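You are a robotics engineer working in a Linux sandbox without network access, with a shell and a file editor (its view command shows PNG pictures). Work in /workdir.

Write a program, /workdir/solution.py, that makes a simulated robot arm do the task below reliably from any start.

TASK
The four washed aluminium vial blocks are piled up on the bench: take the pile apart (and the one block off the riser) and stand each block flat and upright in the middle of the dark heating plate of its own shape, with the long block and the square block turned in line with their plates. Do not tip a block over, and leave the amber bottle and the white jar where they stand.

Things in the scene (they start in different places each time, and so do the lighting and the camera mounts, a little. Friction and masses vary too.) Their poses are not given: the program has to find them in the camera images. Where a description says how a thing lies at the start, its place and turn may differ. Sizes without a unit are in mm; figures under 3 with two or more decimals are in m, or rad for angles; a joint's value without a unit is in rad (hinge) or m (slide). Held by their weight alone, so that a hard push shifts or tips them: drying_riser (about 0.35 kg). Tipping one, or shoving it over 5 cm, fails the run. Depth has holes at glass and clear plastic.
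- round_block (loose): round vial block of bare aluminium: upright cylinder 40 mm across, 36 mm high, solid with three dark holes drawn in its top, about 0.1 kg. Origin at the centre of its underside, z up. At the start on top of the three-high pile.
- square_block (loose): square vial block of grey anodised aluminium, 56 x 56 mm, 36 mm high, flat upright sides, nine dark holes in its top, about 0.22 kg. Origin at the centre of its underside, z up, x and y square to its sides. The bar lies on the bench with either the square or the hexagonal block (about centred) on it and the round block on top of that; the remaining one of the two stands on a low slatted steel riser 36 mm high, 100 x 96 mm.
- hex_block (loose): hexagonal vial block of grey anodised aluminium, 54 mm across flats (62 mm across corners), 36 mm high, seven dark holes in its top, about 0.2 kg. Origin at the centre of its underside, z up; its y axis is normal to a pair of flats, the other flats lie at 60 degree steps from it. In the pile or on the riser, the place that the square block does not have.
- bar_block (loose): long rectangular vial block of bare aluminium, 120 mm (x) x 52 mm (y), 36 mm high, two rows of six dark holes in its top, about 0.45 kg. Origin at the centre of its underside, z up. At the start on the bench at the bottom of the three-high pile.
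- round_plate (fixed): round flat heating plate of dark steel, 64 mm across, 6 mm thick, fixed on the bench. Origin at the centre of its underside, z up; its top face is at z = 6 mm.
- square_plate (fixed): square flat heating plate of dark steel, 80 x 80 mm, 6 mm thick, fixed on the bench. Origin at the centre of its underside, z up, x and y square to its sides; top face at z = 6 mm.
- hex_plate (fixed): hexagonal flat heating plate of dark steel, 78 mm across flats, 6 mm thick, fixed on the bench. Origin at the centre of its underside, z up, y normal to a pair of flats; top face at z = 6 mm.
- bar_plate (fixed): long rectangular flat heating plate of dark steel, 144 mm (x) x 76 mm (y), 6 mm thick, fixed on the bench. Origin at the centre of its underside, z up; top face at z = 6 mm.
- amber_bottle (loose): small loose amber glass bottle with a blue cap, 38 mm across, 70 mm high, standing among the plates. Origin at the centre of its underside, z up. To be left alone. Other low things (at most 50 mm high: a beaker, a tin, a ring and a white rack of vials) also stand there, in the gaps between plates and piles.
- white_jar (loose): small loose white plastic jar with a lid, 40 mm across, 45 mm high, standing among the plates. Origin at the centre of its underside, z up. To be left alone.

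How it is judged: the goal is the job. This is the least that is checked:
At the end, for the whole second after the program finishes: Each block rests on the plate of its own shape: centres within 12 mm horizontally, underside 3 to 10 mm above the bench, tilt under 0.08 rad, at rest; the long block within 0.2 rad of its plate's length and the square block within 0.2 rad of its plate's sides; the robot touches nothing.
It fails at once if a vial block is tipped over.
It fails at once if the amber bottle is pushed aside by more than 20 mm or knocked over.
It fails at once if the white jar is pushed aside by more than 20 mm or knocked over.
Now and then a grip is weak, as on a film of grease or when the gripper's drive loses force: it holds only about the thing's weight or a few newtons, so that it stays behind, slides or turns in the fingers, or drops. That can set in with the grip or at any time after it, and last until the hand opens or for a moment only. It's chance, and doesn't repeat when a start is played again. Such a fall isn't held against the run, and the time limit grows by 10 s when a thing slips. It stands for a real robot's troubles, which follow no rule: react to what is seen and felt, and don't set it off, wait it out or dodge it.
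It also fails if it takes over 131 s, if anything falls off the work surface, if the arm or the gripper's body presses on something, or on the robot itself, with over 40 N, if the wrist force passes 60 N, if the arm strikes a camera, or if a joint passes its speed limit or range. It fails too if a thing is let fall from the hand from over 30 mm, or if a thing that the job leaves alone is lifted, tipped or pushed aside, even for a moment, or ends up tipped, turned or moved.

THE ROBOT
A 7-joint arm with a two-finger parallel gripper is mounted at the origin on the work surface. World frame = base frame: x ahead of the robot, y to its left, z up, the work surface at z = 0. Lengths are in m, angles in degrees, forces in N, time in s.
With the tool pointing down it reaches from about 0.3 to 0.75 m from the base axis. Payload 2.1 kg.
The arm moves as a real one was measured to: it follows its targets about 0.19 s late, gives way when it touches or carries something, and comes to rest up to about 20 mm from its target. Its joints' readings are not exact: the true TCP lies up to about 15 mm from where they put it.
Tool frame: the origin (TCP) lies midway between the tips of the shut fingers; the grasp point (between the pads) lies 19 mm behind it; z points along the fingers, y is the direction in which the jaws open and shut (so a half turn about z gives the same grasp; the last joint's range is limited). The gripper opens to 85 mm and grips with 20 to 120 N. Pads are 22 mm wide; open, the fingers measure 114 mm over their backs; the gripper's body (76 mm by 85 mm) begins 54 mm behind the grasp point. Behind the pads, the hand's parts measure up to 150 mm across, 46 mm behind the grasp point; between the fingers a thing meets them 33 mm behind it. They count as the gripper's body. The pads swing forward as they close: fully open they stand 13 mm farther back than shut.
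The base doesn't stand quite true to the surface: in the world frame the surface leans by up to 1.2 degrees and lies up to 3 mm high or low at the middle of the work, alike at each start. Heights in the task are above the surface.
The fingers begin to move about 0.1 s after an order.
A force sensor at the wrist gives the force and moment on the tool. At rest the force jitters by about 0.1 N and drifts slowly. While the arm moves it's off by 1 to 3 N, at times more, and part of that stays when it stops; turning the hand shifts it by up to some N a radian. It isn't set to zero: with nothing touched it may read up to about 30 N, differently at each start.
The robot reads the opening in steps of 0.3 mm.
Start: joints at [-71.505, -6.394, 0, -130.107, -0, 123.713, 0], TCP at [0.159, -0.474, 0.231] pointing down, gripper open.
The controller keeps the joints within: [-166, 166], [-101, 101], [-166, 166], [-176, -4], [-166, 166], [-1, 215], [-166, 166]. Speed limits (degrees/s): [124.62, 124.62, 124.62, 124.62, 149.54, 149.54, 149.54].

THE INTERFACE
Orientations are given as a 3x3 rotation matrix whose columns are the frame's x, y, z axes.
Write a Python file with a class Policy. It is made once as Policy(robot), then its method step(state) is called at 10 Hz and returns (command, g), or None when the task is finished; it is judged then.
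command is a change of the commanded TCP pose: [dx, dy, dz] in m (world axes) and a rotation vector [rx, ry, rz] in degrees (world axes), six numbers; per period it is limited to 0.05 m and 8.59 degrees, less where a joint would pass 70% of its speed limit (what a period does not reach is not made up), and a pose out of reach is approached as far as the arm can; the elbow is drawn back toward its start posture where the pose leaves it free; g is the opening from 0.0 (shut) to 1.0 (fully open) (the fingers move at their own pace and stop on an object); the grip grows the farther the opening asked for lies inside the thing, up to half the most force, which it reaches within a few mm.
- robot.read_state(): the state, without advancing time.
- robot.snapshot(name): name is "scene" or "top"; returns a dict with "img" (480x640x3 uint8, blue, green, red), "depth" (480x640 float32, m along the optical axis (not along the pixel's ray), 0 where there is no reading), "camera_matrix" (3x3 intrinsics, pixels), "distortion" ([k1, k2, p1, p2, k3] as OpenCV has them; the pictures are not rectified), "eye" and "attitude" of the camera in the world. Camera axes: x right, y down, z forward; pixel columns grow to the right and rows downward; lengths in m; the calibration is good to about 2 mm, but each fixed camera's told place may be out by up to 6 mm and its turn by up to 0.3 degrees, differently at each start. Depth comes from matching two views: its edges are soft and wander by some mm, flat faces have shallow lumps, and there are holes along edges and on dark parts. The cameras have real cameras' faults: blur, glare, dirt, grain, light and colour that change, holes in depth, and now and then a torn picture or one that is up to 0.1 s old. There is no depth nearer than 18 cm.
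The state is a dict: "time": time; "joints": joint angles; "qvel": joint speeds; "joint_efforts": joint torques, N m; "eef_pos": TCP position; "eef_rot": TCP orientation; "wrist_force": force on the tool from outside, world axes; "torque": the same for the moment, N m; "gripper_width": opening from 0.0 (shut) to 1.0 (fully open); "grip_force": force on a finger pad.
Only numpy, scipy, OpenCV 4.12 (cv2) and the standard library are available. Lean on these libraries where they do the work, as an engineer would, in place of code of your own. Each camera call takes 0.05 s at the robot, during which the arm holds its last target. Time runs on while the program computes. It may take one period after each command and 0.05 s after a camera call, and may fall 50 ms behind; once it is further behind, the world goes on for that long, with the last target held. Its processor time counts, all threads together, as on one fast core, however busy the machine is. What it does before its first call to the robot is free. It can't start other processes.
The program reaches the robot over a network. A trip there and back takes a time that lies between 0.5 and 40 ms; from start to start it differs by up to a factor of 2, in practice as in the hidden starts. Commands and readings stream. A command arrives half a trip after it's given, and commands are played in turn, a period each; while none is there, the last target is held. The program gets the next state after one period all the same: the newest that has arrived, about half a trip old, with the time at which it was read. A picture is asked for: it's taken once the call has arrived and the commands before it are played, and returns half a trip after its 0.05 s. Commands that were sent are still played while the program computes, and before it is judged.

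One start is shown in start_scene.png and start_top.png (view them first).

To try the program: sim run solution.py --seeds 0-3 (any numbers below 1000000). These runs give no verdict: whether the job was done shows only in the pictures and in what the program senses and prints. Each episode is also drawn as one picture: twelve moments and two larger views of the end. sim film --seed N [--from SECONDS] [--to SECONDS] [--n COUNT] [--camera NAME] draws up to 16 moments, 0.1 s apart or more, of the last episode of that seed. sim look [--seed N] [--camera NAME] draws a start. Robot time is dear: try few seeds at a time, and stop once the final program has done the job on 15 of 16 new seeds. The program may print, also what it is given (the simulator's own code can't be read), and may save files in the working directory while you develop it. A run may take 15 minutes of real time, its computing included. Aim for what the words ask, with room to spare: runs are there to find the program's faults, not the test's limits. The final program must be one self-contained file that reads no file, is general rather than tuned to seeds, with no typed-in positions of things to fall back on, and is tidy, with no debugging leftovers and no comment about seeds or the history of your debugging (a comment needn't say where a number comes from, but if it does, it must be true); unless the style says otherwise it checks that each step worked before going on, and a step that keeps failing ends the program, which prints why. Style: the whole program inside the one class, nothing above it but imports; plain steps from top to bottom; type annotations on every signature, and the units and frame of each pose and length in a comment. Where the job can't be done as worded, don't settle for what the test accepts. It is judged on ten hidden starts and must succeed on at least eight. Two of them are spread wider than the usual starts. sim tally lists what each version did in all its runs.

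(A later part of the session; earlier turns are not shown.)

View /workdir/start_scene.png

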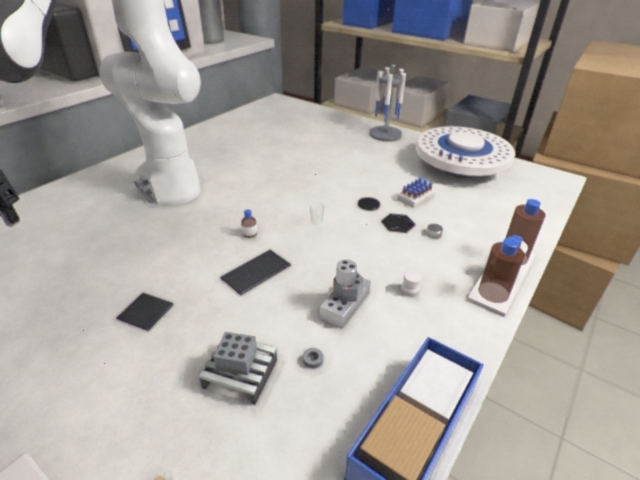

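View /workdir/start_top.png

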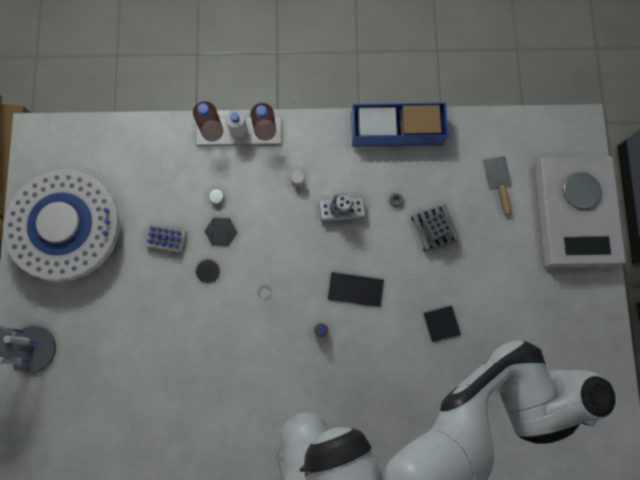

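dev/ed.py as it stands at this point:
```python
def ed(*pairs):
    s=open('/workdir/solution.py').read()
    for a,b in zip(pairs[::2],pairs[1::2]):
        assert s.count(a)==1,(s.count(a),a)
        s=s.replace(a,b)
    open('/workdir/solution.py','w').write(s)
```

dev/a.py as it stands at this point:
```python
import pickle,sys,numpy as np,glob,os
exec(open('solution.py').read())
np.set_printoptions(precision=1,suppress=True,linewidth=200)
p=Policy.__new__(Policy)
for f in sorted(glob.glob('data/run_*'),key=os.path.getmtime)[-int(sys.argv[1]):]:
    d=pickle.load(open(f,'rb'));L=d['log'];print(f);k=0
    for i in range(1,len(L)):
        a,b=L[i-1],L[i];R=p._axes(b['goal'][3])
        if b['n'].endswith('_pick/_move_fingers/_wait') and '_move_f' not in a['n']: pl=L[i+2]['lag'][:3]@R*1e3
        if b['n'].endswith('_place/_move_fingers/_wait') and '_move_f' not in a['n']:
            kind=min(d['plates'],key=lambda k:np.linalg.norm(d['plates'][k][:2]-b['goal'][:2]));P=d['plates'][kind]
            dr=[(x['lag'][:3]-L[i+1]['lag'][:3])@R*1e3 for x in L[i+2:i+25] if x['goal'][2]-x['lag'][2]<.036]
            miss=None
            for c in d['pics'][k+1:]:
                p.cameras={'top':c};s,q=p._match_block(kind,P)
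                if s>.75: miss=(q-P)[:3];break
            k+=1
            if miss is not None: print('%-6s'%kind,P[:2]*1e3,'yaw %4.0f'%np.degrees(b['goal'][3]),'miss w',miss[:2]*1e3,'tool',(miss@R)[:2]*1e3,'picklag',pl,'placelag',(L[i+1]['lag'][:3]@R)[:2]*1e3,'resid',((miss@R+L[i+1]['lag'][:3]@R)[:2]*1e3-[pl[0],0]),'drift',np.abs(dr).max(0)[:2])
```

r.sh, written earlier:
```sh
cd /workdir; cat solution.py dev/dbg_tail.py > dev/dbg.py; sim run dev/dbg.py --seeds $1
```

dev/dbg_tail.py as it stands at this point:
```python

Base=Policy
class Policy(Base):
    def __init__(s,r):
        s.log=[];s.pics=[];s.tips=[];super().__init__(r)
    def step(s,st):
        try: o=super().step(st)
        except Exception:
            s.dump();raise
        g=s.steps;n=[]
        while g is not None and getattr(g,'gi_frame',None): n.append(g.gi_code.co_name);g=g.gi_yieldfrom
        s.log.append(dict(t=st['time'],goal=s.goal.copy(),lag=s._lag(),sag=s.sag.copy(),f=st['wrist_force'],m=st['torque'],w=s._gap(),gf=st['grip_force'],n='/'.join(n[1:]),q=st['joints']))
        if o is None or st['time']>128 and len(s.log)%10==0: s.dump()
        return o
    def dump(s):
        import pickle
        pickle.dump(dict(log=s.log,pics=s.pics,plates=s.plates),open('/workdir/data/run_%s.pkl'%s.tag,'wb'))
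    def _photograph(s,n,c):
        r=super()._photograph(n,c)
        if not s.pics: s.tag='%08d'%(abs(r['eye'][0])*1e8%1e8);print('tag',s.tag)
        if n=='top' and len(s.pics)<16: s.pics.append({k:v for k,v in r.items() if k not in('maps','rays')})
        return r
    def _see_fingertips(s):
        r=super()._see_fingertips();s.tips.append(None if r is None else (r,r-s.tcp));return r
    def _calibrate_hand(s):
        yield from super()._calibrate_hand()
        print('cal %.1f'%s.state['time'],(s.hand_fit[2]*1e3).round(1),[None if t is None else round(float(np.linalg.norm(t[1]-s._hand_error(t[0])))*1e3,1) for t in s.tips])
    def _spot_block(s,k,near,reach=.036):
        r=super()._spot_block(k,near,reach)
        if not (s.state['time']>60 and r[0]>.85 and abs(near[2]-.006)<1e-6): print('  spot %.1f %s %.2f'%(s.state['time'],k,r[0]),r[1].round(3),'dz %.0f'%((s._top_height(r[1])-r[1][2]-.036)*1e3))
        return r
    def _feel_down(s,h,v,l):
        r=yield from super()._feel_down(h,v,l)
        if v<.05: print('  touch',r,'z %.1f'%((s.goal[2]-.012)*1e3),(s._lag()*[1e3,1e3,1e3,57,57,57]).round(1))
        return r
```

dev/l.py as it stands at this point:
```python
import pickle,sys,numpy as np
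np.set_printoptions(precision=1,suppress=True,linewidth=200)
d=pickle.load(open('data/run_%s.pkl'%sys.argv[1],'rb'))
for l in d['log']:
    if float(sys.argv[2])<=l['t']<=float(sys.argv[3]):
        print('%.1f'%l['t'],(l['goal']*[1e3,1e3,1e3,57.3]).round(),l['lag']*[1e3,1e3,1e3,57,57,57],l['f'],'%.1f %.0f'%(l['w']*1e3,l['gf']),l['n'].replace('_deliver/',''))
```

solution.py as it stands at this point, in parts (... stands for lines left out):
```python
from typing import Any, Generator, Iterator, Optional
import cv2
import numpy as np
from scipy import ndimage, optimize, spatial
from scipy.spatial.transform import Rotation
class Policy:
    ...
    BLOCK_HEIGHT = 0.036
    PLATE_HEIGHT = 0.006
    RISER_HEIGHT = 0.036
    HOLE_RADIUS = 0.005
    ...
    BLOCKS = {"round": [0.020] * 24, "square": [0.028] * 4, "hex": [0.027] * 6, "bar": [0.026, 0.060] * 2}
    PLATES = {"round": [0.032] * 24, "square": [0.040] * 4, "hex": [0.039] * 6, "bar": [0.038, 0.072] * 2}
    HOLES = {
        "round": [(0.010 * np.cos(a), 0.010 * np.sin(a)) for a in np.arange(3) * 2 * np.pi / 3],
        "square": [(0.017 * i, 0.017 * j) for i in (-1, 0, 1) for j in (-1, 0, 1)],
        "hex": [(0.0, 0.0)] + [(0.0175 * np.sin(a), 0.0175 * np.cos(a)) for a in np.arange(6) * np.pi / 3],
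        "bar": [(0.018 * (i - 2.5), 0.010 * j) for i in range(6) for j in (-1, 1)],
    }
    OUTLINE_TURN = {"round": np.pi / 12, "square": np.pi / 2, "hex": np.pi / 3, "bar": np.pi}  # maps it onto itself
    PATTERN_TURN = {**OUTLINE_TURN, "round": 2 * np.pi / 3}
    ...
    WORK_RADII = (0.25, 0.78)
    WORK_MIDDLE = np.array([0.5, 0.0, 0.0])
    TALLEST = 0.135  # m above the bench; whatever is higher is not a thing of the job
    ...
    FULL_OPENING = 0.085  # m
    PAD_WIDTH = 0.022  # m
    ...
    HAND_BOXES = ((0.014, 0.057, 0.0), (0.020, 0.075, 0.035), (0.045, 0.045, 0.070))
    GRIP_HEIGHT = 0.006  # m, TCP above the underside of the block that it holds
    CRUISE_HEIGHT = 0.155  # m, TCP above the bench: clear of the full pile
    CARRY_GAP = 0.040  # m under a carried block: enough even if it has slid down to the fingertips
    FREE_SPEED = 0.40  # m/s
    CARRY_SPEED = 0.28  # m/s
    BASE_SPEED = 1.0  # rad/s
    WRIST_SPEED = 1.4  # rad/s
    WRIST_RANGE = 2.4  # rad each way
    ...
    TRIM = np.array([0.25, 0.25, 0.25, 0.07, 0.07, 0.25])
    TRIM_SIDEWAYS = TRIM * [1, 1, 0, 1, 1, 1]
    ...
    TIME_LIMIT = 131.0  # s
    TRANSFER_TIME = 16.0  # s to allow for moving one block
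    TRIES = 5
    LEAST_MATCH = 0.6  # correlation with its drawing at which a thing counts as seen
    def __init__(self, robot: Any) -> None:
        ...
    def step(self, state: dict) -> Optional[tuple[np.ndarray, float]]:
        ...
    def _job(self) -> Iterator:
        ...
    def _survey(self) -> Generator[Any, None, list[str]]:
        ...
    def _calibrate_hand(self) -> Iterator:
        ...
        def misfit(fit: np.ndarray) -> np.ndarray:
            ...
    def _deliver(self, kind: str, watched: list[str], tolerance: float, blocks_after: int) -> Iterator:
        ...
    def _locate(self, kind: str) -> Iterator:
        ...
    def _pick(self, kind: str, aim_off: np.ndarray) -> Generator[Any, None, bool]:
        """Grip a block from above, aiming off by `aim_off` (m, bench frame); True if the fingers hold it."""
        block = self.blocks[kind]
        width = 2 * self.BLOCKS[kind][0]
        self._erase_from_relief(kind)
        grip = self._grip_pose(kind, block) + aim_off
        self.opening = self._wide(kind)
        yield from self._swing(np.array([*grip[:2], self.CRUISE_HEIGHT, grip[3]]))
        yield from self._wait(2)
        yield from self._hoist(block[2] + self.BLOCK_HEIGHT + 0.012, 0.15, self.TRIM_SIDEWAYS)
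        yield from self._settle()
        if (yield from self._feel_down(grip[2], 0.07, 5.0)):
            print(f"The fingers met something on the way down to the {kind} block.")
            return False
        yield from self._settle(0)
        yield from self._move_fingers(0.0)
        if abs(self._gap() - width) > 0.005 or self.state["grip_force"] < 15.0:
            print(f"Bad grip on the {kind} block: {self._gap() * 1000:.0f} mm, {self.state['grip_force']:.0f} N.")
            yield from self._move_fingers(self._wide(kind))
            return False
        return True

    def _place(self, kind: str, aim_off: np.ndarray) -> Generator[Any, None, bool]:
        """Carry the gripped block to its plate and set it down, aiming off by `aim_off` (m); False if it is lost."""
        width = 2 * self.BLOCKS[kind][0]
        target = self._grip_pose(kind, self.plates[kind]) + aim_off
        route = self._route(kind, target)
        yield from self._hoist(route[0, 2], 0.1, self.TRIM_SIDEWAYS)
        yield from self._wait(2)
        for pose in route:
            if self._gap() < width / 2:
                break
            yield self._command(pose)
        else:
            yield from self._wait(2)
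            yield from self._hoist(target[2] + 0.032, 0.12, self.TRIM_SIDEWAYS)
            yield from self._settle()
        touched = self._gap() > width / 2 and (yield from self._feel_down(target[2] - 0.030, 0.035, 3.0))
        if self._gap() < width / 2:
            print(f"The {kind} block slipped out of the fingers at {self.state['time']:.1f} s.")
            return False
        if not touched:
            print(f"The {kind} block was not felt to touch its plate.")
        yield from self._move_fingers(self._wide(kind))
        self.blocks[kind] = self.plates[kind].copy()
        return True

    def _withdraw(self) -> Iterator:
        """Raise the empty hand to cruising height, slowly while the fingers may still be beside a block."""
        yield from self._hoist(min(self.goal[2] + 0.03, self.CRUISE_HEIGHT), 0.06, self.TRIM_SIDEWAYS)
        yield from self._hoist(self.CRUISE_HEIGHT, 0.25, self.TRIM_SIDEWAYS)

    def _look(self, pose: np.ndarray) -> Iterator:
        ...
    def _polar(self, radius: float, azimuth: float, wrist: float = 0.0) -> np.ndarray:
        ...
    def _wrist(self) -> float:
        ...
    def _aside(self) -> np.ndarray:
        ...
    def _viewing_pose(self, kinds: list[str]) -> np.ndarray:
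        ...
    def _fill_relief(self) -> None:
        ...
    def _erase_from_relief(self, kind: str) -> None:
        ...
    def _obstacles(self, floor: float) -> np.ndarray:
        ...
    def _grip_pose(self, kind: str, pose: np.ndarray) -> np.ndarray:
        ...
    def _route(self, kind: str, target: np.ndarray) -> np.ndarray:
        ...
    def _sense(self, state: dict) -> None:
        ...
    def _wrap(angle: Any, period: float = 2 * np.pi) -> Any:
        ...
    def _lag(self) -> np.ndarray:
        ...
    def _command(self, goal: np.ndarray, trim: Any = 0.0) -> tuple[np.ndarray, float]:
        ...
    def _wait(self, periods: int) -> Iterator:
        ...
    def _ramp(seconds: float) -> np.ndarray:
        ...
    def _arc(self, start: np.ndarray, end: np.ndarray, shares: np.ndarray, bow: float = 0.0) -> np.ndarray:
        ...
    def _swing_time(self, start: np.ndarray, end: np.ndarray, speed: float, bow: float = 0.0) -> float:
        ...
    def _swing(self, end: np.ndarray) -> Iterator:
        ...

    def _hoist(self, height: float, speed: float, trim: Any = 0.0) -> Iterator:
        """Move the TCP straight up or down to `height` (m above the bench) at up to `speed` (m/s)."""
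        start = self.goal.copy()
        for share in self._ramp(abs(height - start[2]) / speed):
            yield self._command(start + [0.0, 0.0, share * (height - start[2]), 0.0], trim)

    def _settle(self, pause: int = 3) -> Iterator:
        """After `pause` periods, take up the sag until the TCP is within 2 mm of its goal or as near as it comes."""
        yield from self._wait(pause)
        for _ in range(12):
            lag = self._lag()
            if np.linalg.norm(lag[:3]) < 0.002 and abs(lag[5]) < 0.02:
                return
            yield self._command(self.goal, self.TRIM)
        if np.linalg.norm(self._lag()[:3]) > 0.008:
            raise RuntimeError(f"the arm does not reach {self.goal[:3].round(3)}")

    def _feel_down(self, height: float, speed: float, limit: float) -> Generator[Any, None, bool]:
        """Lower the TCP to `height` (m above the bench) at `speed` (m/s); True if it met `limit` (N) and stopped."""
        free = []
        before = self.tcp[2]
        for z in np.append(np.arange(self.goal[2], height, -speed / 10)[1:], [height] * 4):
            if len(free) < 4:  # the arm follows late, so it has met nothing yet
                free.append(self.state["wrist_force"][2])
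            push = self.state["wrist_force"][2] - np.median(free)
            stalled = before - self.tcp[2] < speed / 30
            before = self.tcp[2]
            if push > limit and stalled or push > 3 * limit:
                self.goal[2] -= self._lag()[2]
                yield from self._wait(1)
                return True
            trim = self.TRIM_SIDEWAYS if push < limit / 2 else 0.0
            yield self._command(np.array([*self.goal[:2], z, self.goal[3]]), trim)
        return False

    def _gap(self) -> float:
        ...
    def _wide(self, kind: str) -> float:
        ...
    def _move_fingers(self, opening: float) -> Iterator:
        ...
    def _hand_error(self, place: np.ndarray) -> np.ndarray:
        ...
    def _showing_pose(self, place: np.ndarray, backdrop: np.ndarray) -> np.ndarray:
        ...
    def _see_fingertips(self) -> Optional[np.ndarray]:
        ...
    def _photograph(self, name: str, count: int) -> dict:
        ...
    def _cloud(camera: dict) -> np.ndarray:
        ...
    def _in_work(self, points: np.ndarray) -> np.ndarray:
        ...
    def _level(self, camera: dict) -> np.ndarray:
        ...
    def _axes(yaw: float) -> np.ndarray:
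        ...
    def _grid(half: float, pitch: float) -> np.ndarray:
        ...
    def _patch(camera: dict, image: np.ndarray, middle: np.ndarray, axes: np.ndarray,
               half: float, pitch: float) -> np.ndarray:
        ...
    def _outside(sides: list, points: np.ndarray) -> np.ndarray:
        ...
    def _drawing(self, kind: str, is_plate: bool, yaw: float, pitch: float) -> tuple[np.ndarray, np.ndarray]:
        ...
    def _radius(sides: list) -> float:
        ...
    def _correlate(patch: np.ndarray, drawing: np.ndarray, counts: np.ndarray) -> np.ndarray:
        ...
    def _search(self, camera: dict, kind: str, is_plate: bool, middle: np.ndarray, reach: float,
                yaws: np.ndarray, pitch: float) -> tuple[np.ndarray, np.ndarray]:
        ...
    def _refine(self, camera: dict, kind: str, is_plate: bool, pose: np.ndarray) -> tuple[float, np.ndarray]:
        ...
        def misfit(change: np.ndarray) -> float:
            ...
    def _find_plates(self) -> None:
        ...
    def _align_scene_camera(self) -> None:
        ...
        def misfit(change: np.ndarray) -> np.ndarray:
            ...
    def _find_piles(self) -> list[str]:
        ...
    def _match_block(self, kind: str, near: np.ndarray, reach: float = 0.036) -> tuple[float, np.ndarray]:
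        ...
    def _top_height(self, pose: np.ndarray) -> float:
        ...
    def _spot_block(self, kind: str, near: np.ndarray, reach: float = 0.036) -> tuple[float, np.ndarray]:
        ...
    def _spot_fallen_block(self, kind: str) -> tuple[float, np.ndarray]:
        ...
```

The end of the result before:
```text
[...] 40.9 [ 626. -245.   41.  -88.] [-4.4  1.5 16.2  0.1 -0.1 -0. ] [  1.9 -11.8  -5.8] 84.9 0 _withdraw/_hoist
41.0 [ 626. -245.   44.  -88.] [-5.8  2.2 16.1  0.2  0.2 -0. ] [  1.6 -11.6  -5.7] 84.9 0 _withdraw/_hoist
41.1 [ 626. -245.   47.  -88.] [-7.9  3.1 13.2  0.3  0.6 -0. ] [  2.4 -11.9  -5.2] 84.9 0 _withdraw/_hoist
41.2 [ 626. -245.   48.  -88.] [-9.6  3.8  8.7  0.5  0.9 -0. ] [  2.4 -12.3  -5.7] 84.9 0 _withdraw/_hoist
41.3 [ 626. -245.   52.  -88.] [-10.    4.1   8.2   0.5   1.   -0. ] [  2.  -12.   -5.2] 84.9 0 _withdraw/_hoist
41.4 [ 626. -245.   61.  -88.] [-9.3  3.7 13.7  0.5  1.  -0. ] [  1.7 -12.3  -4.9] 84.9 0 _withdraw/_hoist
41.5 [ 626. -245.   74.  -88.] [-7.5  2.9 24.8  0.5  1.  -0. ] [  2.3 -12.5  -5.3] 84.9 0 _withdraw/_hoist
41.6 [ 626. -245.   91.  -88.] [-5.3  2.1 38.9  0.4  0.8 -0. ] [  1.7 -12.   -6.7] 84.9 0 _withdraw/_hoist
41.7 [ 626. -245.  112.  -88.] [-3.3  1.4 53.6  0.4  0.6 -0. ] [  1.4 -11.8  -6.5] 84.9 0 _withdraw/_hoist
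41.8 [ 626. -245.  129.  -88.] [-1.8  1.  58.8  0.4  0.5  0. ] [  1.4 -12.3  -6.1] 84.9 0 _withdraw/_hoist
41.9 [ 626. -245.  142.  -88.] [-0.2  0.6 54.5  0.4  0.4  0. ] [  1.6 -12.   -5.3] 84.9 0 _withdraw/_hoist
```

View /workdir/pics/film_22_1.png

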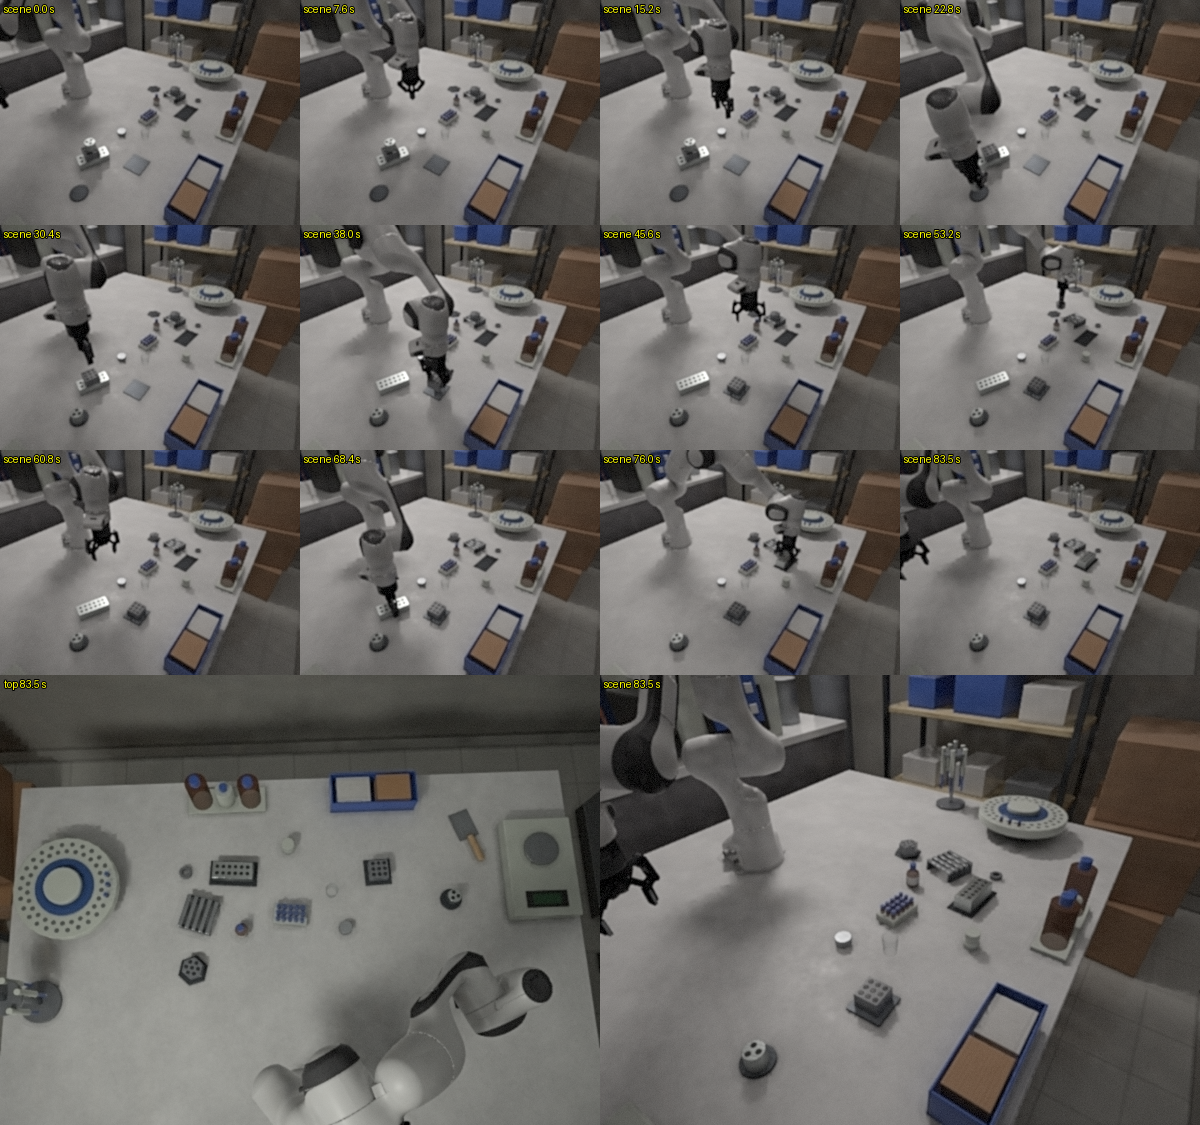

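```bash
cd /workdir/dev; python3 - <<'E'
from ed import ed
s=open('../solution.py').read()
a=s[s.index('    def _settle('):s.index('    def _feel_down(')]
ed(a,'''    def _settle(self, tolerance: float, trim: np.ndarray = TRIM) -> Iterator:
        """Take up the sag until the TCP is within `tolerance` (m) of its goal, or as near as it comes."""
        for _ in range(14):
            lag = self._lag() * (trim > 0.0)
            if np.linalg.norm(lag[:3]) < tolerance and abs(lag[5]) < 0.02:
                return
            yield self._command(self.goal, trim)
        if np.linalg.norm(lag[:3]) > 0.012:
            raise RuntimeError(f"the arm does not reach {self.goal[:3].round(3)}")

''',
'''0.15, self.TRIM_SIDEWAYS)
        yield from self._settle()''','''0.15, self.TRIM_SIDEWAYS)
        yield from self._wait(3)
        yield from self._settle(0.003)''',
"self._settle(0)","self._settle(0.0015)",
s[s.index("        else:\n            yield from self._wait(2)"):s.index("        yield from self._move_fingers(self._wide(kind))\n        self.blocks")],
'''        else:
            yield from self._set_down(target)
        if self._gap() < width / 2:
            print(f"The {kind} block slipped out of the fingers at {self.state['time']:.1f} s.")
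            return False
''',
'''    def _withdraw(''','''    def _set_down(self, target: np.ndarray) -> Iterator:
        """Lower the held block until it is felt to stand, which should be at the TCP pose `target`."""
        yield from self._wait(2)
        yield from self._hoist(target[2] + 0.034, 0.12, self.TRIM_SIDEWAYS)
        yield from self._wait(3)
        yield from self._settle(0.005)
        if (yield from self._feel_down(target[2] + 0.009, 0.045, 3.0)):
            return  # it had slid down in the fingers
        yield from self._settle(0.0015, self.TRIM_SIDEWAYS)
        if not (yield from self._feel_down(target[2] - 0.035, 0.03, 3.0)):
            raise RuntimeError("the block is not felt to touch its plate")

    def _withdraw(''')
t=open('dbg_tail.py').read().replace("if v<.05:","if r and l<4:").replace("if not (s.state['time']>60 and r[0]>.85 and abs(near[2]-.006)<1e-6):","if r[0]<.85 or reach>.04:").replace("print('  touch',r,'z %.1f'%((s.goal[2]-.012)*1e3),(s._lag()*[1e3,1e3,1e3,57,57,57]).round(1))","print('  touch z %.1f'%((s.goal[2]-.012)*1e3))")
open('dbg_tail.py','w').write(t)
E
sh r.sh 2-7 | grep -v drawn; cd ..; python3 dev/a.py 6
```

```text
seed 2: ran (95.26 s, 0.75 s of it while the program computed)
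  peaks (forces smoothed over 0.04 s; joint_speed as a share of its limit): {'wrist_N': 10.3, 'joint_speed': 0.54}
  printed:
    tag 19336029
    cal 12.9 [-0.7  2.2 -3.5] [1.2, 1.1, 3.0, 0.4, 0.8, 1.3]
      touch z 2.0
    The round block is 2.7 mm and 0.000 rad off its plate's middle.
      touch z 1.8
    The hex block is 3.3 mm and 0.000 rad off its plate's middle.
    The square block slipped out of the fingers at 51.0 s.
      touch z 0.0
    The square block is 2.5 mm and 0.006 rad off its plate's middle.
      touch z 1.8
    The bar block is 2.4 mm and 0.013 rad off its plate's middle.
    The round block is 2.7 mm and 0.000 rad off its plate's middle.
    The hex block is 3.4 mm and 0.000 rad off its plate's middle.
    The square block is 2.6 mm and 0.000 rad off its plate's middle.
    The bar block is 2.4 mm and 0.011 rad off its plate's middle.
    All four blocks stand on their plates at 93.5 s.
seed 3: ran (80.39 s, 0.72 s of it while the program computed)
  peaks (forces smoothed over 0.04 s; joint_speed as a share of its limit): {'wrist_N': 11.41, 'joint_speed': 0.55}
  printed:
    tag 20743468
    cal 12.7 [-6.3 -2.7 -3.7] [0.9, 0.3, 1.1, 0.8, 1.2, 0.9]
      touch z 1.6
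    The round block is 0.8 mm and 0.000 rad off its plate's middle.
      touch z 3.0
    The hex block is 3.7 mm and 0.000 rad off its plate's middle.
      touch z 0.3
    The square block is 0.9 mm and 0.012 rad off its plate's middle.
      touch z 0.2
    The bar block is 3.5 mm and 0.004 rad off its plate's middle.
    The round block is 0.8 mm and 0.000 rad off its plate's middle.
    The hex block is 3.7 mm and 0.000 rad off its plate's middle.
    The square block is 0.9 mm and 0.012 rad off its plate's middle.
    The bar block is 3.4 mm and 0.004 rad off its plate's middle.
    All four blocks stand on their plates at 78.6 s.
seed 4: ran (118.6 s, 0.78 s of it while the program computed)
  peaks (forces smoothed over 0.04 s; joint_speed as a share of its limit): {'wrist_N': 11.59, 'joint_speed': 0.49}
  printed:
    tag 18461077
    cal 12.9 [-10.6   7.7  -4.5] [2.0, 2.3, 1.9, 1.0, 2.0, 5.0]
      touch z 1.3
    The round block is 3.1 mm and 0.000 rad off its plate's middle.
      touch z 2.9
      touch z 0.1
    The square block is 0.4 mm and 0.012 rad off its plate's middle.
      touch z 0.6
    The hex block is 3.5 mm and 0.000 rad off its plate's middle.
      touch z 0.8
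      touch z -0.2
    The bar block is 2.0 mm and 0.004 rad off its plate's middle.
    The round block is 3.0 mm and 0.000 rad off its plate's middle.
    The square block is 0.4 mm and 0.010 rad off its plate's middle.
    The hex block is 3.5 mm and 0.000 rad off its plate's middle.
    The bar block is 2.0 mm and 0.004 rad off its plate's middle.
    All four blocks stand on their plates at 116.8 s.
seed 5: ran (82.77 s, 0.73 s of it while the program computed)
  peaks (forces smoothed over 0.04 s; joint_speed as a share of its limit): {'wrist_N': 12.4, 'joint_speed': 0.5}
  printed:
    tag 19376841
    cal 13.4 [-8.8  3.4 -4.6] [1.1, 0.5, 1.1, 1.4, 3.3, 2.6]
      touch z 1.5
    The round block is 2.6 mm and 0.000 rad off its plate's middle.
      touch z 1.5
    The hex block is 1.1 mm and 0.000 rad off its plate's middle.
      touch z 1.2
    The square block is 3.8 mm and 0.001 rad off its plate's middle.
      touch z -1.6
    The bar block is 3.8 mm and 0.013 rad off its plate's middle.
    The round block is 2.6 mm and 0.000 rad off its plate's middle.
    The hex block is 1.2 mm and 0.000 rad off its plate's middle.
    The square block is 3.8 mm and 0.001 rad off its plate's middle.
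    The bar block is 3.8 mm and 0.014 rad off its plate's middle.
    All four blocks stand on their plates at 81.0 s.
seed 6: ran (81.25 s, 0.77 s of it while the program computed)
  peaks (forces smoothed over 0.04 s; joint_speed as a share of its limit): {'wrist_N': 10.6, 'joint_speed': 0.56}
  printed:
    tag 22065630
    cal 12.9 [-8.6  2.1 -4.1] [1.4, 0.7, 3.1, 0.7, 0.6, 1.0]
      touch z 1.5
    The round block is 1.9 mm and 0.000 rad off its plate's middle.
      touch z 2.6
    The hex block is 2.5 mm and 0.000 rad off its plate's middle.
      touch z 2.9
    The square block is 3.5 mm and 0.016 rad off its plate's middle.
      touch z 3.3
    The bar block is 4.0 mm and 0.002 rad off its plate's middle.
    The round block is 2.0 mm and 0.000 rad off its plate's middle.
    The hex block is 2.5 mm and 0.000 rad off its plate's middle.
    The square block is 3.6 mm and 0.013 rad off its plate's middle.
    The bar block is 3.9 mm and 0.002 rad off its plate's middle.
    All four blocks stand on their plates at 79.5 s.
seed 7: ran (100.23 s, 0.7 s of it while the program computed)
  peaks (forces smoothed over 0.04 s; joint_speed as a share of its limit): {'wrist_N': 10.75, 'joint_speed': 0.55}
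  printed:
    tag 18105631
    cal 13.3 [-5.   2.2 -4.7] [2.5, 2.0, 1.0, 0.7, 1.5, 5.2]
      touch z 2.7
      touch z -2.0
    The round block is 0.8 mm and 0.000 rad off its plate's middle.
      touch z 2.8
    The square block is 3.5 mm and 0.005 rad off its plate's middle.
      touch z -0.2
    The hex block is 0.8 mm and 0.000 rad off its plate's middle.
      touch z 2.9
    The bar block is 4.3 mm and 0.002 rad off its plate's middle.
    The round block is 0.8 mm and 0.000 rad off its plate's middle.
    The square block is 3.5 mm and 0.005 rad off its plate's middle.
    The hex block is 0.8 mm and 0.000 rad off its plate's middle.
    The bar block is 4.2 mm and 0.001 rad off its plate's middle.
    All four blocks stand on their plates at 98.5 s.
6 run
data/run_19376841.pkl
round  [350.  381.9] yaw  -46 miss w [ 2.  -1.6] tool [2.5 0.4] picklag [ 0.2  1.  -1.4] placelag [ 0.1 -2. ] resid [ 2.4 -1.7] drift [0.4 6.9]
hex    [561.2   6.8] yaw  -85 miss w [1.1 0.3] tool [-0.2  1.1] picklag [-0.1  0.5 -1.1] placelag [-0.2 -1.4] resid [-0.4 -0.3] drift [0.5 8.9]
square [ 591.4 -265.3] yaw -105 miss w [ 1.3 -3.5] tool [3.  2.2] picklag [ 0.1 -0.5 -0.3] placelag [-0.1 -1.6] resid [2.8 0.6] drift [ 1.7 10.5]
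bar    [427.3 113.5] yaw   69 miss w [ 3.1 -2.3] tool [-1.  -3.7] picklag [-1.2  0.9  1.4] placelag [-1.8  2.4] resid [-1.6 -1.3] drift [4.4 6.4]
data/run_20743468.pkl
round  [661.3 151.7] yaw  -93 miss w [-0.1  0.8] tool [-0.8 -0.1] picklag [-0.2  0.4 -1.1] placelag [-0.4  1. ] resid [-1.   0.9] drift [ 3.1 10.5]
hex    [492.3  33.2] yaw  -72 miss w [ 3.3 -1.7] tool [2.6 2.6] picklag [-0.6  0.3  0.2] placelag [-1.7 -3.9] resid [ 1.4 -1.3] drift [0.8 6.1]
square [572.3 286.6] yaw    1 miss w [-0.8  0.3] tool [-0.8  0.3] picklag [-0.8 -0.2  0.8] placelag [-0.5 -0.6] resid [-0.5 -0.3] drift [9.7 5. ]
bar    [ 447.8 -378.1] yaw -106 miss w [ 2.6 -2.3] tool [1.5 3.1] picklag [-0.6 -0.6  0.5] placelag [-1.2 -2.4] resid [0.9 0.7] drift [3.7 8.4]
data/run_19336029.pkl
round  [676.7  13.4] yaw  -87 miss w [0.4 2.7] tool [-2.6  0.6] picklag [-0.3 -0.3 -0.1] placelag [-0. -0.] resid [-2.4  0.6] drift [ 0.3 10.5]
hex    [ 576.9 -157.5] yaw  -79 miss w [2.2 2.5] tool [-2.   2.6] picklag [-1.2 -1.1  0.2] placelag [-1.6 -2.9] resid [-2.5 -0.3] drift [3.7 8.1]
square [ 514.  -288.2] yaw -110 miss w [2.  1.5] tool [-2.1  1.4] picklag [-0.4 -1.8  0.8] placelag [-0.2 -1.5] resid [-1.9 -0.1] drift [1.  6.9]
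bar    [504.5  69.8] yaw   70 miss w [ 1.8 -1.6] tool [-0.8 -2.3] picklag [-1.7  0.8 -0.4] placelag [-2.   1.7] resid [-1.2 -0.6] drift [2.3 4.5]
data/run_18461077.pkl
round  [692. 152.] yaw -118 miss w [2.9 1.1] tool [-2.4  2. ] picklag [-0.1 -0.5  0.2] placelag [-0.3  0.3] resid [-2.5  2.3] drift [6.2 7.4]
square [ 507.7 -389.5] yaw  -92 miss w [4.9 2.1] tool [-2.2  4.8] picklag [-0.2 -1.4  0.3] placelag [-2.  -2.5] resid [-4.   2.4] drift [4.4 6.6]
square [ 507.7 -389.5] yaw  -92 miss w [-0.2 -0.4] tool [ 0.4 -0.2] picklag [-0.9 -0.7  0.6] placelag [-1.1 -1.8] resid [ 0.2 -2. ] drift [5.5 7.2]
hex    [478.7 429.3] yaw    6 miss w [ 0.7 -3.4] tool [ 0.3 -3.5] picklag [-0.3 -0.7 -0. ] placelag [-1.5 -1.4] resid [-0.9 -4.8] drift [8.2 5.5]
bar    [ 671.3 -119.1] yaw -105 miss w [6. 2.] tool [-3.6  5.3] picklag [-0.3 -3.1  1.4] placelag [ 0.3 -4.1] resid [-3.   1.2] drift [0.7 7.4]
bar    [ 671.3 -119.1] yaw -105 miss w [-1.9  0.6] tool [-0.1 -2. ] picklag [ 0.1 -1.8  0.8] placelag [ 0.1 -1.7] resid [-0.1 -3.7] drift [0.8 8.8]
data/run_22065630.pkl
round  [469.5 436.3] yaw  -28 miss w [-1.3 -1.5] tool [-0.4 -1.9] picklag [-0.2 -0.2 -0.4] placelag [0.4 0.3] resid [ 0.2 -1.6] drift [3.7 9.5]
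hex    [ 470.1 -260.4] yaw   -4 miss w [-1.9 -1.6] tool [-1.7 -1.8] picklag [-0.7 -1.8  0. ] placelag [-2.2  0.9] resid [-3.3 -0.9] drift [7.  3.1]
square [583.3 -32.8] yaw   20 miss w [ 1.9 -3. ] tool [ 0.7 -3.5] picklag [ 0.2  0.6 -0.8] placelag [-2.6  1.5] resid [-2.1 -2. ] drift [8.6 3. ]
bar    [ 323.4 -321.7] yaw   82 miss w [4.  0.4] tool [ 0.9 -3.9] picklag [0.2 0.6 0.3] placelag [3.2 3.8] resid [ 3.9 -0.1] drift [4.2 5.8]
data/run_18105631.pkl
round  [ 407.1 -205.8] yaw -151 miss w [ 5.8 -1.5] tool [-4.3  4.1] picklag [ 0.3  0.6 -0.9] placelag [ 2.4 -3.4] resid [-2.1  0.7] drift [2.7 3.3]
round  [ 407.1 -205.8] yaw -151 miss w [0.4 0.7] tool [-0.7 -0.4] picklag [ 0.5 -1.4  1.1] placelag [ 1.8 -2.5] resid [ 0.7 -2.9] drift [3.7 5. ]
square [440.5 349.2] yaw  -13 miss w [ 1.8 -3. ] tool [ 2.4 -2.6] picklag [-0.4 -0.2 -1.9] placelag [-1.4 -1.1] resid [ 1.4 -3.7] drift [5.1 5.7]
hex    [570.4 -36.8] yaw  -32 miss w [ 0.7 -0.3] tool [0.8 0.1] picklag [-1.1 -1.5  1. ] placelag [-3.3 -1.4] resid [-1.4 -1.3] drift [6.3 4.1]
bar    [ 573.  -425.3] yaw  -75 miss w [ 4.3 -0.3] tool [1.4 4. ] picklag [-0.9 -0.4  0.3] placelag [-1.7 -1.2] resid [0.6 2.8] drift [8.3 6.4]
```

```bash
cd /workdir; python3 - <<'E'
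import pickle,collections
for tag in('20743468',):
    L=pickle.load(open('data/run_%s.pkl'%tag,'rb'))['log'];c=collections.OrderedDict()
    for a,b in zip(L,L[1:]): k=a['n'].replace('/_feel_down/_feel_down','/_feel_down');c[k]=c.get(k,0)+b['t']-a['t']
    for k,v in c.items(): print('%5.1f'%v,k)
E
python3 dev/l.py 20743468 36.3 41 | cut -c1-150; echo;  python3 dev/l.py 19336029 49.3 51.5| cut -c1-150
```

```text
  0.7 _survey/_swing
  0.3 _survey/_wait
  8.7 _calibrate_hand/_calibrate_hand/_swing
  3.0 _calibrate_hand/_calibrate_hand/_wait
  8.5 _deliver/_pick/_swing
  2.0 _deliver/_pick/_wait
  3.6 _deliver/_pick/_hoist
  6.4 _deliver/_pick/_settle
  3.6 _deliver/_pick/_feel_down
  2.0 _deliver/_pick/_move_fingers/_wait
  4.2 _deliver/_place/_hoist
  0.8 _deliver/_place/_wait
  6.8 _deliver/_place
  2.0 _deliver/_place/_set_down/_wait
  1.2 _deliver/_place/_set_down/_hoist
  6.4 _deliver/_place/_set_down/_feel_down
  2.3 _deliver/_place/_set_down/_settle
  0.4 _deliver/_place/_set_down/_feel_down/_wait
  2.0 _deliver/_place/_move_fingers/_wait
  7.2 _deliver/_withdraw/_hoist
  5.8 _deliver/_look/_swing
  0.8 _deliver/_look/_wait
36.3 [ 578. -150.   86.   -3.] [-6.9  2.  34.2  0.1  1.  -0. ] [ 6.5  0.2 -2.3] 52.9 66 _place/_hoist
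36.4 [ 578. -150.   88.   -3.] [-7.3  1.9 28.3  0.1  1.1  0. ] [ 5.9 -0.4 -2.8] 52.9 66 _place/_hoist
36.5 [ 578. -150.   88.   -3.] [-7.3  1.6 20.5  0.1  1.1  0. ] [ 5.5 -0.7 -1.5] 52.9 66 _place/_wait
36.6 [ 578. -150.   88.   -3.] [-7.1  1.5 14.6  0.1  1.1  0. ] [ 5.4 -0.1 -1.6] 52.9 66 _place/_wait
36.7 [ 578. -150.   88.   -3.] [-6.9  1.5 11.3  0.1  1.1  0. ] [ 5.5  0.3 -1.7] 52.9 66 _place
36.8 [ 575. -146.   88.   -4.] [-9.5  5.2 10.6  0.1  1.1 -1. ] [ 6.  -0.3 -2.1] 52.9 66 _place
36.9 [ 570. -139.   88.   -6.] [-14.6  12.5  10.7   0.1   1.1  -3.1] [ 5.5 -0.4 -2.3] 52.9 66 _place
37.0 [ 562. -128.   88.   -9.] [-22.2  22.8  11.1   0.1   1.   -5.8] [ 5.7 -0.8 -2. ] 52.9 66 _place
37.1 [ 551. -115.   84.  -14.] [-30.9  34.1   8.3  -0.    0.8  -8.8] [ 6.8 -1.1 -1.8] 52.9 66 _place
37.2 [538. -98.  84. -19.] [-38.8  44.9   9.9  -0.2   0.4 -11.9] [ 6.9 -0.6 -2.3] 52.9 66 _place
37.3 [524. -80.  84. -25.] [-44.5  53.6  11.3  -0.4  -0.2 -15. ] [ 6.7 -0.2 -1.3] 52.9 66 _place
37.4 [512. -63.  84. -31.] [-46.2  56.4  12.9  -0.6  -0.7 -17.1] [ 7.8 -0.8 -1.5] 52.9 66 _place
37.5 [503. -47.  81. -38.] [-44.3  54.4  10.7  -0.6  -0.9 -18.3] [ 7.2 -0.8 -1.3] 52.9 66 _place
37.6 [496. -32.  71. -44.] [-38.3  49.8   0.9  -0.5  -1.1 -18.8] [ 5.7 -1.  -1.8] 52.9 66 _place
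37.7 [492. -17.  61. -50.] [-29.6  45.2  -9.3  -0.4  -1.2 -19. ] [ 6.5 -0.2 -1.9] 52.9 66 _place
37.8 [491.  -3.  52. -57.] [-19.9  42.2 -16.5  -0.3  -1.1 -19.1] [ 5.9  0.3 -0.1] 52.9 66 _place
37.9 [491.   9.  52. -62.] [-10.5  39.  -10.9  -0.1  -1.  -18.1] [ 6.6 -0.1 -1.4] 52.9 66 _place
38.0 [491.  19.  52. -66.] [ -2.5  34.5  -3.1  -0.1  -1.  -16. ] [ 6.2 -0.1 -2.1] 52.9 66 _place
38.1 [492.  26.  52. -69.] [  3.6  28.3   2.8   0.   -1.1 -13.2] [ 5.1  0.1 -2.9] 52.9 66 _place
38.2 [492.  31.  52. -71.] [  6.3  20.9   4.9   0.1  -1.2 -10.2] [ 6.   0.1 -1.9] 52.9 66 _place
38.3 [492.  33.  52. -72.] [ 6.8 13.3  4.9  0.1 -1.2 -7.1] [ 6.5  0.6 -1.5] 52.9 66 _place
38.4 [492.  33.  52. -72.] [ 7.2  6.   4.7  0.2 -1.2 -4. ] [ 5.5  0.5 -2.2] 52.9 66 _place/_set_down/_wait
38.5 [492.  33.  52. -72.] [ 7.5  1.5  4.7  0.2 -1.1 -1.9] [ 6.1  0.1 -1.7] 52.9 66 _place/_set_down/_wait
38.6 [492.  33.  50. -72.] [ 7.7 -0.3  3.1  0.2 -1.1 -0.8] [ 6.   0.1 -2.1] 52.9 66 _place/_set_down/_hoist
38.7 [492.  33.  48. -72.] [ 7.6 -0.2  0.1  0.3 -1.1 -0.3] [ 6.3 -0.2 -1.9] 52.9 66 _place/_set_down/_hoist
38.8 [492.  33.  46. -72.] [ 7.5  0.2 -1.4  0.3 -1.1 -0.1] [ 5.8 -0.4 -1.8] 52.9 66 _place/_set_down/_hoist
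38.9 [492.  33.  46. -72.] [ 6.8  0.3 -1.1  0.3 -1.   0.1] [ 5.6 -0.2 -1.6] 52.9 66 _place/_set_down/_wait
39.0 [492.  33.  46. -72.] [ 6.1  0.3  0.3  0.2 -0.8  0.2] [ 5.7 -0.4 -1.8] 52.9 66 _place/_set_down/_wait
39.1 [492.  33.  46. -72.] [ 5.9  0.3  2.2  0.2 -0.8  0.2] [ 6.1 -0.4 -1.5] 52.9 66 _place/_set_down/_wait
39.2 [492.  33.  46. -72.] [ 5.7  0.3  3.5  0.3 -0.8  0.2] [ 6.2 -0.4 -1.8] 52.9 66 _place/_set_down/_settle
39.3 [492.  33.  46. -72.] [ 5.5  0.3  4.   0.3 -0.9  0.2] [ 6.3 -0.2 -2.1] 52.9 66 _place/_set_down/_settle
39.4 [492.  33.  46. -72.] [ 5.   0.2  3.8  0.3 -0.8  0.2] [ 5.9 -0.2 -2. ] 52.9 66 _place/_set_down/_settle
39.5 [492.  33.  42. -72.] [ 3.7  0.1 -1.5  0.2 -0.7  0.2] [ 6.   0.1 -2.3] 52.9 66 _place/_set_down/_feel_down/_feel_down
39.6 [492.  33.  37. -72.] [ 2.1 -0.  -7.   0.2 -0.5  0.2] [ 5.8 -0.2 -2.4] 52.9 66 _place/_set_down/_feel_down/_feel_down
39.7 [492.  33.  33. -72.] [  0.8  -0.1 -11.9   0.2  -0.4   0.2] [ 5.8 -0.1 -1.5] 52.9 66 _place/_set_down/_feel_down/_feel_down
39.8 [492.  33.  28. -72.] [  0.3  -0.1 -14.7   0.2  -0.4   0.2] [ 5.8 -0.4 -1.6] 52.9 66 _place/_set_down/_feel_down/_feel_down
39.9 [492.  33.  24. -72.] [  0.1  -0.2 -15.4   0.2  -0.4   0.2] [ 5.6 -0.1 -1.6] 53.2 48 _place/_set_down/_feel_down/_feel_down
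40.0 [492.  33.  21. -72.] [  0.1  -0.3 -13.1   0.2  -0.4   0.2] [ 5.7 -0.  -1.7] 52.9 70 _place/_set_down/_feel_down/_feel_down
40.1 [492.  33.  21. -72.] [ 0.2 -0.3 -7.7  0.3 -0.4  0.2] [ 5.9 -0.6 -2.4] 52.9 70 _place/_set_down/_feel_down/_feel_down
40.2 [492.  33.  21. -72.] [ 0.3 -0.4 -2.9  0.3 -0.4  0.2] [ 5.7 -0.5 -1.9] 52.9 70 _place/_set_down/_feel_down/_feel_down
40.3 [492.  33.  21. -72.] [ 0.2 -0.4  0.4  0.3 -0.5  0.1] [ 5.9  0.1 -2.4] 52.9 70 _place/_set_down/_feel_down/_feel_down
40.4 [492.  33.  18. -72.] [-0.1 -0.2 -1.1  0.3 -0.5  0.2] [ 5.9 -0.3 -2.1] 52.9 70 _place/_set_down/_feel_down/_feel_down
40.5 [492.  33.  15. -72.] [-0.6 -0.1 -4.2  0.3 -0.5  0.2] [ 6.  -0.3 -2. ] 52.9 70 _place/_set_down/_feel_down/_feel_down
40.6 [492.  33.  12. -72.] [-1.2  0.1 -7.3  0.3 -0.4  0.2] [ 5.6 -0.3 -1.8] 52.9 70 _place/_set_down/_feel_down/_feel_down
40.7 [492.  33.   9. -72.] [-1.6  0.2 -9.4  0.3 -0.3  0.2] [ 5.5 -0.3 -1.5] 52.9 70 _place/_set_down/_feel_down/_feel_down
40.8 [492.  33.   6. -72.] [ -1.8   0.4 -10.3   0.3  -0.2   0.2] [ 6.  -0.  -1.5] 52.9 70 _place/_set_down/_feel_down/_feel_down
40.9 [492.  33.   3. -72.] [ -2.7   0.5 -12.1   0.2   0.    0.3] [ 5.  -0.3  1.5] 52.9 71 _place/_set_down/_feel_down/_feel_down
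41.0 [492.  33.  15. -72.] [-3.4  0.5 -0.   0.2  0.1  0.3] [ 4.8 -0.4  4.6] 52.9 71 _place/_set_down/_feel_down/_feel_down/_wait

49.3 [671. 246.  42. -56.] [-1.  -0.5  2.4  0.2 -0.2  0.3] [ -0.4  -4.4 -18.6] 84.9 0 _pick/_settle
49.4 [671. 246.  42. -56.] [-0.5 -0.3  1.2  0.2 -0.1  0.3] [ -0.2  -4.7 -18.7] 84.9 0 _pick/_move_fingers/_wait
49.5 [671. 246.  42. -56.] [-0.  -0.1  0.1  0.2 -0.1  0.3] [  0.1  -4.8 -18.3] 84.9 0 _pick/_move_fingers/_wait
49.6 [671. 246.  42. -56.] [ 0.3  0.  -0.8  0.2 -0.1  0.3] [ -0.1  -4.7 -18.3] 75.0 0 _pick/_move_fingers/_wait
49.7 [671. 246.  42. -56.] [ 0.7  0.2 -1.1  0.2 -0.1  0.3] [ -0.5  -4.4 -18.4] 61.3 0 _pick/_move_fingers/_wait
49.8 [671. 246.  42. -56.] [-0.  -0.1 -3.7  0.1  0.1  0.3] [ -0.6  -4.5 -19.4] 54.9 67 _pick/_move_fingers/_wait
49.9 [671. 246.  44. -56.] [ 1.4  0.5 -1.   0.1 -0.1  0.3] [ -2.3  -5.6 -16.8] 54.9 66 _place/_hoist
50.0 [671. 246.  47. -56.] [ 1.4  0.6  2.6  0.1 -0.1  0.3] [ -0.3  -4.9 -18.7] 55.2 36 _place/_hoist
50.1 [671. 246.  52. -56.] [ 1.4  0.5  7.5  0.1 -0.1  0.3] [ -0.3  -4.8 -18.8] 55.2 30 _place/_hoist
50.2 [671. 246.  58. -56.] [ 1.3  0.6 14.   0.1 -0.   0.3] [ -0.   -4.8 -19.7] 55.2 30 _place/_hoist
50.3 [671. 246.  67. -56.] [ 1.2  0.5 21.9  0.1 -0.   0.3] [ -0.5  -4.8 -21. ] 55.2 30 _place/_hoist
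50.4 [671. 246.  73. -56.] [ 0.6  0.3 26.8  0.   0.1  0.3] [ -0.1  -4.8 -21.3] 55.2 28 _place/_hoist
50.5 [671. 246.  78. -56.] [-1.2 -0.3 27.  -0.1  0.5  0.3] [ -0.8  -4.7 -21.1] 55.2 24 _place/_hoist
50.6 [671. 246.  82. -56.] [-3.8 -1.1 22.7 -0.3  1.   0.3] [ -0.3  -5.2 -20.4] 55.2 22 _place/_hoist
50.7 [671. 246.  83. -56.] [-5.  -1.4 16.5 -0.4  1.3  0.3] [ -0.3  -4.7 -21.1] 54.6 30 _place/_hoist
50.8 [671. 246.  83. -56.] [-5.1 -1.3 10.1 -0.4  1.3  0.2] [ -0.3  -4.5 -20.9] 53.2 30 _place/_wait
50.9 [671. 246.  83. -56.] [-5.3 -1.2  4.8 -0.4  1.4  0.2] [ -0.6  -4.7 -18.4] 38.7 0 _place/_wait
51.0 [671. 246.  84. -56.] [-5.4 -1.4  1.7 -0.4  1.5  0.1] [ -0.1  -4.7 -17.9] 23.0 0 _withdraw/_hoist
51.1 [671. 246.  87. -56.] [-5.4 -1.5  2.3 -0.4  1.5  0.1] [ -0.4  -4.7 -18.2] 7.0 0 _withdraw/_hoist
51.2 [671. 246.  90. -56.] [-5.1 -1.5  5.9 -0.4  1.5  0.1] [ -0.6  -4.6 -18.9] 0.0 0 _withdraw/_hoist
51.3 [671. 246.  95. -56.] [-4.4 -1.3 10.9 -0.4  1.4  0. ] [ -0.2  -4.7 -18.9] 0.0 0 _withdraw/_hoist
51.4 [671. 246. 101. -56.] [-3.4 -1.1 15.9 -0.3  1.2  0. ] [ -0.3  -4.8 -18.6] 0.0 0 _withdraw/_hoist
```

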